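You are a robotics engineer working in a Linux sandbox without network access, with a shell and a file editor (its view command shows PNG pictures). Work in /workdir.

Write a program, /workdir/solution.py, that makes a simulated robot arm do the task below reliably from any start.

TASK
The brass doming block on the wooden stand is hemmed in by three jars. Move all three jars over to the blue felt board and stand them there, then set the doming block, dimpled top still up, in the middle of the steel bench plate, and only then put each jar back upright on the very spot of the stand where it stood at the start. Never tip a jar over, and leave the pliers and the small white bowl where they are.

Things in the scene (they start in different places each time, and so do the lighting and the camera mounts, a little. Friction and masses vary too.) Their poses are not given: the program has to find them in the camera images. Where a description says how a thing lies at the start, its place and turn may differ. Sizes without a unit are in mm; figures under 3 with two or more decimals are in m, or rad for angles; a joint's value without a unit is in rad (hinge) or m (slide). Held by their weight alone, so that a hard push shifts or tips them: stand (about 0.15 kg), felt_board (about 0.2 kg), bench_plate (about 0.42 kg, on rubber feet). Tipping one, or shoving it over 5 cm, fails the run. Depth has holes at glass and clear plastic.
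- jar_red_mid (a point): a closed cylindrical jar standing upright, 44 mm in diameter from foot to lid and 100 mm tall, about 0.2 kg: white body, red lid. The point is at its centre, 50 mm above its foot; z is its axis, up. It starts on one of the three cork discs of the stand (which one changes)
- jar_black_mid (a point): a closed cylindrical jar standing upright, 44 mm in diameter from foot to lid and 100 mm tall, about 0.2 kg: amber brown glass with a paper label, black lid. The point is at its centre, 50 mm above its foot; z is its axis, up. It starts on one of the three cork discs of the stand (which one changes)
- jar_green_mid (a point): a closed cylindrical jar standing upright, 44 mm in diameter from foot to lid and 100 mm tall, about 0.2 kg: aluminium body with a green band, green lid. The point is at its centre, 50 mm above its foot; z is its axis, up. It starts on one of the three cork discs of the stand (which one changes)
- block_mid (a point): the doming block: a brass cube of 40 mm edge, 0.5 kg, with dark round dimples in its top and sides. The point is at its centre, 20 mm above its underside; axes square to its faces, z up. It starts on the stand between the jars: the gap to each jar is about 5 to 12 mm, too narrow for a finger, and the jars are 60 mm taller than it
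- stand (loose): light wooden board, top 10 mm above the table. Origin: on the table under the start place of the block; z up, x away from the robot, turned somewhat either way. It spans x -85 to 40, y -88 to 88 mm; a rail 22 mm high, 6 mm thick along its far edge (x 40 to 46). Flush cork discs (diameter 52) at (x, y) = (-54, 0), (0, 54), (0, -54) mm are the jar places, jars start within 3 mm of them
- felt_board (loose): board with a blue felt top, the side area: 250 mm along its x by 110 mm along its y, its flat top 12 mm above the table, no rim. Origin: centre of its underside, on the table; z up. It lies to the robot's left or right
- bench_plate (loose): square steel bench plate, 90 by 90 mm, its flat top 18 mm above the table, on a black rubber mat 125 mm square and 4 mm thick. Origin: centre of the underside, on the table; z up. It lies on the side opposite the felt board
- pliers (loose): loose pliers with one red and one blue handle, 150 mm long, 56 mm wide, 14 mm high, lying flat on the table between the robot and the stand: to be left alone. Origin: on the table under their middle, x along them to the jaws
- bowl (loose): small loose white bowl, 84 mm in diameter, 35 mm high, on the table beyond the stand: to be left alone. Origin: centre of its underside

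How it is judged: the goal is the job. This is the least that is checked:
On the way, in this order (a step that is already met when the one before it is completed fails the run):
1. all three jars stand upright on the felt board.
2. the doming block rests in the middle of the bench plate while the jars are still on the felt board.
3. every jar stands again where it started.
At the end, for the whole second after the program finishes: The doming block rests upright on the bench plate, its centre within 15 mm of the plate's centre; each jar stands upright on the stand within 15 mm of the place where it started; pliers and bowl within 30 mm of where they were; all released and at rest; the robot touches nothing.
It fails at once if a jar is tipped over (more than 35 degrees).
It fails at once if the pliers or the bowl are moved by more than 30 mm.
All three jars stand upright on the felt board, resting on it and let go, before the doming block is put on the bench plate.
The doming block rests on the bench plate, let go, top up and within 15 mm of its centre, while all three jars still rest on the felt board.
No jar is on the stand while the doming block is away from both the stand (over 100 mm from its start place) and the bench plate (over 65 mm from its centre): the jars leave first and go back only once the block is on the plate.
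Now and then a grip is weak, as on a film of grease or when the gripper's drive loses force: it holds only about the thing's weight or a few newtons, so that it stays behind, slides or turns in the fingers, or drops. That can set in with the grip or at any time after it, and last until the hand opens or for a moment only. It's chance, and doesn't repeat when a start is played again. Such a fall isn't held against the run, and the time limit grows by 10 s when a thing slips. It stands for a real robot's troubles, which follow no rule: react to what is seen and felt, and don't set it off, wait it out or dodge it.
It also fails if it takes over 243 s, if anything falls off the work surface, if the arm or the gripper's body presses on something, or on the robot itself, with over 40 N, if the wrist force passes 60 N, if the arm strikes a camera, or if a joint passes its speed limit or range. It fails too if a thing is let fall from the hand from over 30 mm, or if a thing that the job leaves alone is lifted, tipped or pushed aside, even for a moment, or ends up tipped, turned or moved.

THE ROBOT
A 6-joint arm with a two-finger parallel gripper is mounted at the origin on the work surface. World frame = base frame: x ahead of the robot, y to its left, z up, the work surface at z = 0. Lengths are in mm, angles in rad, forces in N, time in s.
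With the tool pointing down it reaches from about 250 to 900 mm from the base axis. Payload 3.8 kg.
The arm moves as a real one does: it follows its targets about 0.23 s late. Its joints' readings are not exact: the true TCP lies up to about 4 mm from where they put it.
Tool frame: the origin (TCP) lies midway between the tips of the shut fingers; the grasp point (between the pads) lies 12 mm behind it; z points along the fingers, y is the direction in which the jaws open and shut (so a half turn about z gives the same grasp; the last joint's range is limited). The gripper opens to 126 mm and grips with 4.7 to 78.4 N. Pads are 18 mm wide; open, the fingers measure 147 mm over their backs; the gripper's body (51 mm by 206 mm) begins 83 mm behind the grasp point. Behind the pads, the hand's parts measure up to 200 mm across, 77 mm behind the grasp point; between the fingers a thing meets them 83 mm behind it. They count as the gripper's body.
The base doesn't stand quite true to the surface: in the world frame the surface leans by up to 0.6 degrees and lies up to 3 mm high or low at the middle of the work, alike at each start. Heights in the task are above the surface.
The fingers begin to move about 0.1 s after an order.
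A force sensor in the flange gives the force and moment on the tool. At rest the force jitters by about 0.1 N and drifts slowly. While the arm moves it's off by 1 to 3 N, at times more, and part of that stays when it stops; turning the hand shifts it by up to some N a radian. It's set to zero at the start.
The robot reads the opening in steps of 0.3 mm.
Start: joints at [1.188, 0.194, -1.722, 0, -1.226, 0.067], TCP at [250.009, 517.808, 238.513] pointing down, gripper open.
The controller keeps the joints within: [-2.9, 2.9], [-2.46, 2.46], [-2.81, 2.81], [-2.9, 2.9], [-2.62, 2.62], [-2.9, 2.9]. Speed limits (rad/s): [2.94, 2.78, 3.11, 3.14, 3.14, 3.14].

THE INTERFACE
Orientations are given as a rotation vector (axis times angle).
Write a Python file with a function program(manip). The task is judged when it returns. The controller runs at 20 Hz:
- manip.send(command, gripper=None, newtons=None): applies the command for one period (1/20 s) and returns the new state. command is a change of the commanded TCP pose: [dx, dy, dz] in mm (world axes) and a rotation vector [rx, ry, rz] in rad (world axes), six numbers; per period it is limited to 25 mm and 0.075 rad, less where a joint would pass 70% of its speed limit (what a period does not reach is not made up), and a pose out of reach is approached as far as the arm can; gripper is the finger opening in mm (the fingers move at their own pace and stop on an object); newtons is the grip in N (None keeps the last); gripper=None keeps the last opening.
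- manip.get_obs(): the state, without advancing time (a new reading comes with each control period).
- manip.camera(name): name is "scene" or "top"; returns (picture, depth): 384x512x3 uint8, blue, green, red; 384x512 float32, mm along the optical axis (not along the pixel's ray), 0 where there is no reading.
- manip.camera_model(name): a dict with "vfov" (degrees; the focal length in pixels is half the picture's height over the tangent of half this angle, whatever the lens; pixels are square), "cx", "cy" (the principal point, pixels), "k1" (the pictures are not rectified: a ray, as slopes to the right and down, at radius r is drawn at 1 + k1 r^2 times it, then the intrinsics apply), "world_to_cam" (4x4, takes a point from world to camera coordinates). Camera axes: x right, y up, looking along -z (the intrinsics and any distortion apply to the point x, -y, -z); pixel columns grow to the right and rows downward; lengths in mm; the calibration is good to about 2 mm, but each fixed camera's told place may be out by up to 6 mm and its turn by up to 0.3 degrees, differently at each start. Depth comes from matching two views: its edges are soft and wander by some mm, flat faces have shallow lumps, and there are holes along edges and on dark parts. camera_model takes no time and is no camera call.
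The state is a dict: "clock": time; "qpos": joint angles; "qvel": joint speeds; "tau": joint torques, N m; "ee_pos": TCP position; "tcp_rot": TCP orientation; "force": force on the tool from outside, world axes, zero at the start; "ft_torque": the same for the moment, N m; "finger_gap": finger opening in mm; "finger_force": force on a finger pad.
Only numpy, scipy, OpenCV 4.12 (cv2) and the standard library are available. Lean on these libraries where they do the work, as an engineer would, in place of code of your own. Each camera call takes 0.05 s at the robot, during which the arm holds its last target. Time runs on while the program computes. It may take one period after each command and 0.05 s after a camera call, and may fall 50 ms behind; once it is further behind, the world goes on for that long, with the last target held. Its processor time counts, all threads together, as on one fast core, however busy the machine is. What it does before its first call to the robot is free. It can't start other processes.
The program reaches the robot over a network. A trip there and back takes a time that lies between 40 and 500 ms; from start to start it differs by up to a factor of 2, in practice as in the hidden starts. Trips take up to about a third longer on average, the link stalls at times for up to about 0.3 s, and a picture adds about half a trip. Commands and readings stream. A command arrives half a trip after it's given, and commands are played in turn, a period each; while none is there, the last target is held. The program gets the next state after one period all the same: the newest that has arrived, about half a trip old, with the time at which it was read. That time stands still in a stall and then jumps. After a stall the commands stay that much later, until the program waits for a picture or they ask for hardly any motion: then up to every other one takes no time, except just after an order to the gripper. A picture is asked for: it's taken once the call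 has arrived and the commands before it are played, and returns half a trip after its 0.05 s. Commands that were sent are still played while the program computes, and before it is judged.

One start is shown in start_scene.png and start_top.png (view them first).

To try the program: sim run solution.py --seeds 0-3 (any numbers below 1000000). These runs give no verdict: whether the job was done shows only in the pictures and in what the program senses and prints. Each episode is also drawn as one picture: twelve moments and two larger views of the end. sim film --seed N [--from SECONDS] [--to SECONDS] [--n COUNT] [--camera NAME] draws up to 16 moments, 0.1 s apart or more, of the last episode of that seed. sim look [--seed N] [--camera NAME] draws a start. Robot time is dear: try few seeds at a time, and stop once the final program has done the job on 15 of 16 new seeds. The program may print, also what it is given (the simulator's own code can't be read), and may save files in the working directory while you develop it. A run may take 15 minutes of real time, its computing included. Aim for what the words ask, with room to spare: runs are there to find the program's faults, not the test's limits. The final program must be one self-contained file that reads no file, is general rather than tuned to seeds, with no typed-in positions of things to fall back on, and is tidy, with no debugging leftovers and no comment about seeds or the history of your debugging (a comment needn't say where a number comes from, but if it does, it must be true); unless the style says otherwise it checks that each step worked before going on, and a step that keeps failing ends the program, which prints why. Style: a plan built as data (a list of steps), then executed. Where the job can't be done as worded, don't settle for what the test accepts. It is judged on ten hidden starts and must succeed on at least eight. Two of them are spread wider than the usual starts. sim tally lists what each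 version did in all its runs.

View /workdir/start_scene.png

View /workdir/start_top.png

```bash
cd /workdir; ls -la; sim --help; sim run --help; sim look --help; sim film --help; nproc; python3 -V
```

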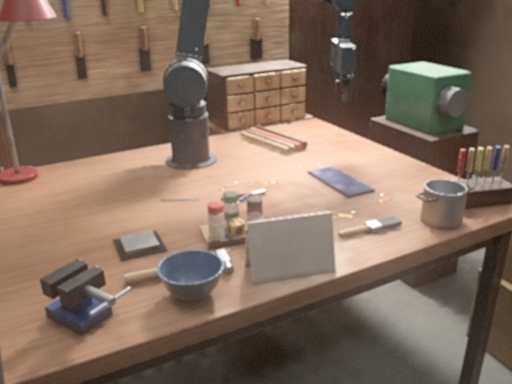

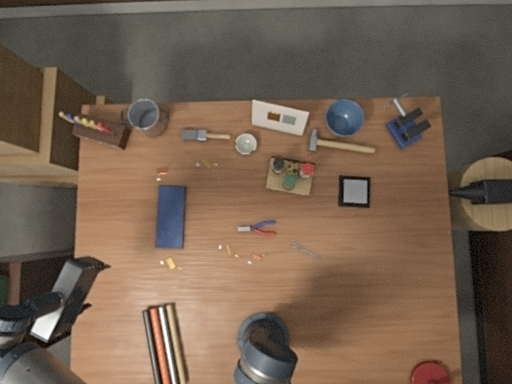

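```text
total 552
drwxr-xr-x  3 agent agent   4096 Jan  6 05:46 .
drwxr-xr-x 23 root  root    4096 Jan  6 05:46 ..
drwxr-xr-x  2 agent agent   4096 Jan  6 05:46 pics
-rw-r--r--  1 agent agent 259742 Jan  1  1970 start_scene.png
-rw-r--r--  1 agent agent 287085 Jan  1  1970 start_top.png
usage: sim [-h] {run,look,film,tally} ...

positional arguments:
  {run,look,film,tally}

options:
  -h, --help            show this help message and exit
usage: sim run [-h] [--seeds SEEDS] [--film] program

positional arguments:
  program

options:
  -h, --help     show this help message and exit
  --seeds SEEDS
  --film
usage: sim look [-h] [--seed SEED] [--camera CAMERA]

options:
  -h, --help       show this help message and exit
  --seed SEED
  --camera CAMERA
usage: sim film [-h] [--seed SEED] [--from START] [--to STOP] [--n N]
                [--camera CAMERA]

options:
  -h, --help       show this help message and exit
  --seed SEED
  --from START
  --to STOP
  --n N
  --camera CAMERA
4
Python 3.13.15
```

```bash
cd /workdir; mkdir -p data; cat > cap.py <<'E'
import numpy as np, pickle, time, os
def program(manip):
    d={'obs':manip.get_obs()}
    for c in ('top','scene'):
        d[c+'_m']=manip.camera_model(c)
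        d[c]=[manip.camera(c) for _ in range(4)]
    print(d['obs'], manip.get_obs()['clock'], d['top_m'], d['scene_m'])
    n=len(os.listdir('data'))
    pickle.dump(d,open('data/c%d_%d.pkl'%(n,time.time_ns()%100000),'wb'))
E
time sim run cap.py --seeds 0-5; ls data pics; python3 -c "import matplotlib"
```

```text
seed 0: ran (4.03 s)
  peaks (forces smoothed over 0.04 s; joint_speed as a share of its limit): {'wrist_N': 0.07, 'joint_speed': 0.0}
  printed:
    {'clock': 0.0, 'qpos': array([ 1.18818423e+00,  1.94215456e-01, -1.72333878e+00,  8.13703505e-05,
           -1.22569661e+00,  6.71601024e-02]), 'qvel': array([ 1.25788669e-03, -5.03529043e-04,  9.16119599e-03, -7.86504550e-04,
           -1.87502308e-03, -2.50917822e-05]), 'tau': array([ 6.71803627e-02, -5.18915210e+01,  3.43033381e+01, -9.00904170e-01,
           -3.56840435e-02,  9.16042844e-03]), 'ee_pos': array([249.79039821, 517.31068   , 237.6437653 ]), 'tcp_rot': array([ 2.66012565e+00,  1.66961156e+00, -2.17820018e-03]), 'force': array([0., 0., 0.]), 'ft_torque': array([-3.54737009e-05, -4.99126304e-04,  3.01926692e-04]), 'finger_force': 0.0, 'finger_gap': 126.22800000000001} 2.6333 {'vfov': 64.04797356032734, 'cx': 261.626805094761, 'cy': 191.52934004086873, 'k1': -0.018205101834910743, 'world_to_cam': array([[-7.31461349e-03, -9.99950040e-01, -6.81271496e-03,
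            -1.09649213e+01],
           [ 9.89190289e-01, -8.23337988e-03,  1.46406229e-01,
            -5.88013684e+02],
           [-1.46455006e-01, -5.66816650e-03,  9.89201093e-01,
            -1.12149764e+03],
           [ 0.00000000e+00,  0.00000000e+00,  0.00000000e+00,
             1.00000000e+00]])} {'vfov': 40.528830294870055, 'cx': 257.1841207182258, 'cy': 197.07644131771494, 'k1': -0.07266048036984915, 'world_to_cam': array([[ 4.68558301e-01,  8.83330764e-01,  1.34119181e-02,
            -2.70134315e+02],
           [-3.75696987e-01,  1.85500261e-01,  9.07987570e-01,
             1.56495791e+02],
           [ 7.99565440e-01, -4.30483930e-01,  4.18782394e-01,
            -2.01822701e+03],
           [ 0.00000000e+00,  0.00000000e+00,  0.00000000e+00,
             1.00000000e+00]])}
seed 1: ran (4.23 s)
  peaks (forces smoothed over 0.04 s; joint_speed as a share of its limit): {'wrist_N': 0.07, 'joint_speed': 0.0}
  printed:
    {'clock': 0.0, 'qpos': array([ 1.18820280e+00,  1.94232478e-01, -1.72336468e+00,  6.28825617e-05,
           -1.22569136e+00,  6.72092301e-02]), 'qvel': array([-9.15603992e-05,  4.47737040e-04,  9.44900979e-03, -5.55605469e-05,
            1.88006694e-03,  1.67760055e-03]), 'tau': array([ 7.21512658e-02, -5.19215800e+01,  3.43146835e+01, -8.97499951e-01,
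           -1.03534273e-02,  2.13377816e-02]), 'ee_pos': array([249.78169664, 517.30136119, 237.62239779]), 'tcp_rot': array([ 2.66011521e+00,  1.66955998e+00, -2.20997301e-03]), 'force': array([0., 0., 0.]), 'ft_torque': array([0.00578516, 0.00385655, 0.00217991]), 'finger_force': 0.0, 'finger_gap': 126.22800000000001} 2.8167 {'vfov': 64.04797356032734, 'cx': 261.626805094761, 'cy': 191.52934004086873, 'k1': -0.018205101834910743, 'world_to_cam': array([[-1.99387623e-02, -9.99722681e-01, -1.25302701e-02,
             1.14447141e+01],
           [ 9.87672968e-01, -2.16415238e-02,  1.55028234e-01,
            -5.83677212e+02],
           [-1.55256416e-01, -9.28473793e-03,  9.87830572e-01,
            -1.13973816e+03],
           [ 0.00000000e+00,  0.00000000e+00,  0.00000000e+00,
             1.00000000e+00]])} {'vfov': 40.528830294870055, 'cx': 257.1841207182258, 'cy': 197.07644131771494, 'k1': -0.07266048036984915, 'world_to_cam': array([[ 4.81445681e-01,  8.76289179e-01,  1.80922657e-02,
            -2.83499438e+02],
           [-3.57876215e-01,  1.77695540e-01,  9.16705465e-01,
             1.53254641e+02],
           [ 8.00084165e-01, -4.47818679e-01,  3.99153805e-01,
            -2.01309670e+03],
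           [ 0.00000000e+00,  0.00000000e+00,  0.00000000e+00,
             1.00000000e+00]])}
seed 2: ran (5.34 s)
  peaks (forces smoothed over 0.04 s; joint_speed as a share of its limit): {'wrist_N': 0.07, 'joint_speed': 0.0}
  printed:
    {'clock': 0.0, 'qpos': array([ 1.18822780e+00,  1.94233114e-01, -1.72335274e+00,  7.96383301e-05,
           -1.22571157e+00,  6.72241309e-02]), 'qvel': array([-0.00033491, -0.00077063,  0.01235632,  0.00072973,  0.00093452,
           -0.00145997]), 'tau': array([ 6.72627109e-02, -5.19417861e+01,  3.43024423e+01, -9.01361144e-01,
           -3.36040601e-02, -1.65208350e-02]), 'ee_pos': array([249.76325235, 517.30860175, 237.62698091]), 'tcp_rot': array([ 2.66011786e+00,  1.66956983e+00, -2.23579502e-03]), 'force': array([0., 0., 0.]), 'ft_torque': array([-8.88087340e-05,  8.40457019e-04,  6.33783135e-04]), 'finger_force': 0.0, 'finger_gap': 126.22800000000001} 3.8667 {'vfov': 64.04797356032734, 'cx': 261.626805094761, 'cy': 191.52934004086873, 'k1': -0.018205101834910743, 'world_to_cam': array([[ 1.44018680e-02, -9.99726620e-01,  1.84192998e-02,
            -2.32949032e+01],
           [ 9.88468862e-01,  1.70119202e-02,  1.50465620e-01,
            -5.90385186e+02],
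           [-1.50737834e-01,  1.60399183e-02,  9.88443639e-01,
            -1.14596980e+03],
           [ 0.00000000e+00,  0.00000000e+00,  0.00000000e+00,
             1.00000000e+00]])} {'vfov': 40.528830294870055, 'cx': 257.1841207182258, 'cy': 197.07644131771494, 'k1': -0.07266048036984915, 'world_to_cam': array([[ 4.65212772e-01,  8.85108096e-01, -1.26781649e-02,
            -2.59244686e+02],
           [-3.63438993e-01,  2.04043884e-01,  9.08998455e-01,
             1.64538309e+02],
           [ 8.07148794e-01, -4.18269952e-01,  4.16606616e-01,
            -2.02939125e+03],
           [ 0.00000000e+00,  0.00000000e+00,  0.00000000e+00,
             1.00000000e+00]])}
seed 3: ran (4.94 s)
  peaks (forces smoothed over 0.04 s; joint_speed as a share of its limit): {'wrist_N': 0.07, 'joint_speed': 0.0}
  printed:
    {'clock': 0.0, 'qpos': array([ 1.18820979e+00,  1.94229772e-01, -1.72337129e+00,  7.75275941e-05,
           -1.22566636e+00,  6.71994436e-02]), 'qvel': array([-0.00065628,  0.00107875,  0.01132895,  0.00111818, -0.0006334 ,
           -0.00100171]), 'tau': array([ 4.80770475e-02, -5.19757342e+01,  3.42972781e+01, -8.75643961e-01,
           -2.27870124e-02, -3.29599666e-03]), 'ee_pos': array([249.77556422, 517.3096884 , 237.61999087]), 'tcp_rot': array([ 2.66012530e+00,  1.66958820e+00, -2.19588104e-03]), 'force': array([0., 0., 0.]), 'ft_torque': array([-0.00455433,  0.00071333,  0.00347188]), 'finger_force': 0.0, 'finger_gap': 126.22800000000001} 3.4917 {'vfov': 64.04797356032734, 'cx': 261.626805094761, 'cy': 191.52934004086873, 'k1': -0.018205101834910743, 'world_to_cam': array([[ 2.33106415e-02, -9.99599938e-01, -1.60180551e-02,
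            -1.96627686e+00],
           [ 9.92428049e-01,  2.12047026e-02,  1.20983172e-01,
            -5.68676861e+02],
           [-1.20595113e-01, -1.87169625e-02,  9.92525311e-01,
            -1.16271469e+03],
           [ 0.00000000e+00,  0.00000000e+00,  0.00000000e+00,
             1.00000000e+00]])} {'vfov': 40.528830294870055, 'cx': 257.1841207182258, 'cy': 197.07644131771494, 'k1': -0.07266048036984915, 'world_to_cam': array([[ 4.66389544e-01,  8.84574669e-01,  2.90664548e-03,
            -2.58498891e+02],
           [-3.71935654e-01,  1.93118595e-01,  9.07947728e-01,
             1.75242702e+02],
           [ 8.02586234e-01, -4.24538412e-01,  4.19073351e-01,
            -2.03330709e+03],
           [ 0.00000000e+00,  0.00000000e+00,  0.00000000e+00,
             1.00000000e+00]])}
seed 4: ran (4.87 s)
  peaks (forces smoothed over 0.04 s; joint_speed as a share of its limit): {'wrist_N': 0.07, 'joint_speed': 0.0}
  printed:
    {'clock': 0.0, 'qpos': array([ 1.18820718e+00,  1.94233260e-01, -1.72335798e+00,  9.24204328e-05,
           -1.22568749e+00,  6.71981775e-02]), 'qvel': array([ 6.87916694e-05,  5.65835118e-04,  1.05603377e-02, -8.45392716e-04,
           -1.14857420e-03,  4.39095434e-04]), 'tau': array([ 6.32650491e-02, -5.19595717e+01,  3.42971754e+01, -8.92270811e-01,
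           -5.41042535e-02, -1.25526278e-02]), 'ee_pos': array([249.77205057, 517.31001155, 237.62369328]), 'tcp_rot': array([ 2.66013460e+00,  1.66958219e+00, -2.22317762e-03]), 'force': array([0., 0., 0.]), 'ft_torque': array([ 0.0008079 , -0.00151105,  0.00707096]), 'finger_force': 0.0, 'finger_gap': 126.22800000000001} 3.4333 {'vfov': 64.04797356032734, 'cx': 261.626805094761, 'cy': 191.52934004086873, 'k1': -0.018205101834910743, 'world_to_cam': array([[ 1.19566252e-02, -9.99673996e-01, -2.25597025e-02,
            -2.17038416e+00],
           [ 9.87477258e-01,  8.25541235e-03,  1.57545272e-01,
            -5.87750034e+02],
           [-1.57307672e-01, -2.41609029e-02,  9.87254044e-01,
            -1.14178146e+03],
           [ 0.00000000e+00,  0.00000000e+00,  0.00000000e+00,
             1.00000000e+00]])} {'vfov': 40.528830294870055, 'cx': 257.1841207182258, 'cy': 197.07644131771494, 'k1': -0.07266048036984915, 'world_to_cam': array([[ 4.64022397e-01,  8.85822737e-01, -1.13733477e-03,
            -2.71651076e+02],
           [-3.56106902e-01,  1.87715537e-01,  9.15396499e-01,
             1.32256604e+02],
           [ 8.11092528e-01, -4.24359465e-01,  4.02551804e-01,
            -2.02451242e+03],
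           [ 0.00000000e+00,  0.00000000e+00,  0.00000000e+00,
             1.00000000e+00]])}
seed 5: ran (4.76 s)
  peaks (forces smoothed over 0.04 s; joint_speed as a share of its limit): {'wrist_N': 0.07, 'joint_speed': 0.0}
  printed:
    {'clock': 0.0, 'qpos': array([ 1.18821119e+00,  1.94213566e-01, -1.72336281e+00,  4.92034887e-05,
           -1.22568396e+00,  6.71748397e-02]), 'qvel': array([ 8.12322899e-04,  2.16321789e-03,  1.01640242e-02, -1.71604668e-03,
            3.53524499e-04, -5.57737539e-05]), 'tau': array([ 6.55324494e-02, -5.20015845e+01,  3.42742156e+01, -8.81705472e-01,
           -6.02566291e-02,  1.06632880e-02]), 'ee_pos': array([249.78344178, 517.30657632, 237.63483427]), 'tcp_rot': array([ 2.66008087e+00,  1.66962633e+00, -2.16230443e-03]), 'force': array([0., 0., 0.]), 'ft_torque': array([-0.00680503, -0.0023934 , -0.00058056]), 'finger_force': 0.0, 'finger_gap': 126.22800000000001} 3.3333 {'vfov': 64.04797356032734, 'cx': 261.626805094761, 'cy': 191.52934004086873, 'k1': -0.018205101834910743, 'world_to_cam': array([[-1.61521117e-02, -9.99836284e-01,  8.15563419e-03,
            -3.08384485e+00],
           [ 9.89730157e-01, -1.48291158e-02,  1.42177053e-01,
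            -5.77234788e+02],
           [-1.42032836e-01,  1.03683368e-02,  9.89807643e-01,
            -1.13718851e+03],
           [ 0.00000000e+00,  0.00000000e+00,  0.00000000e+00,
             1.00000000e+00]])} {'vfov': 40.528830294870055, 'cx': 257.1841207182258, 'cy': 197.07644131771494, 'k1': -0.07266048036984915, 'world_to_cam': array([[ 4.66850622e-01,  8.83896064e-01,  2.78970194e-02,
            -2.68826291e+02],
           [-3.73459991e-01,  1.68460712e-01,  9.12221806e-01,
             1.55626547e+02],
           [ 8.01609713e-01, -4.36289739e-01,  4.08745804e-01,
            -2.02321100e+03],
           [ 0.00000000e+00,  0.00000000e+00,  0.00000000e+00,
             1.00000000e+00]])}
6 run
data:
c0_9959.pkl
c1_51033.pkl
c2_72887.pkl
c3_71328.pkl
c4_76613.pkl
c5_68921.pkl

pics:

real	0m15.763s
user	0m0.037s
sys	0m0.005s
Traceback (most recent call last):
  File "<string>", line 1, in <module>
    import matplotlib
ModuleNotFoundError: No module named 'matplotlib'
```

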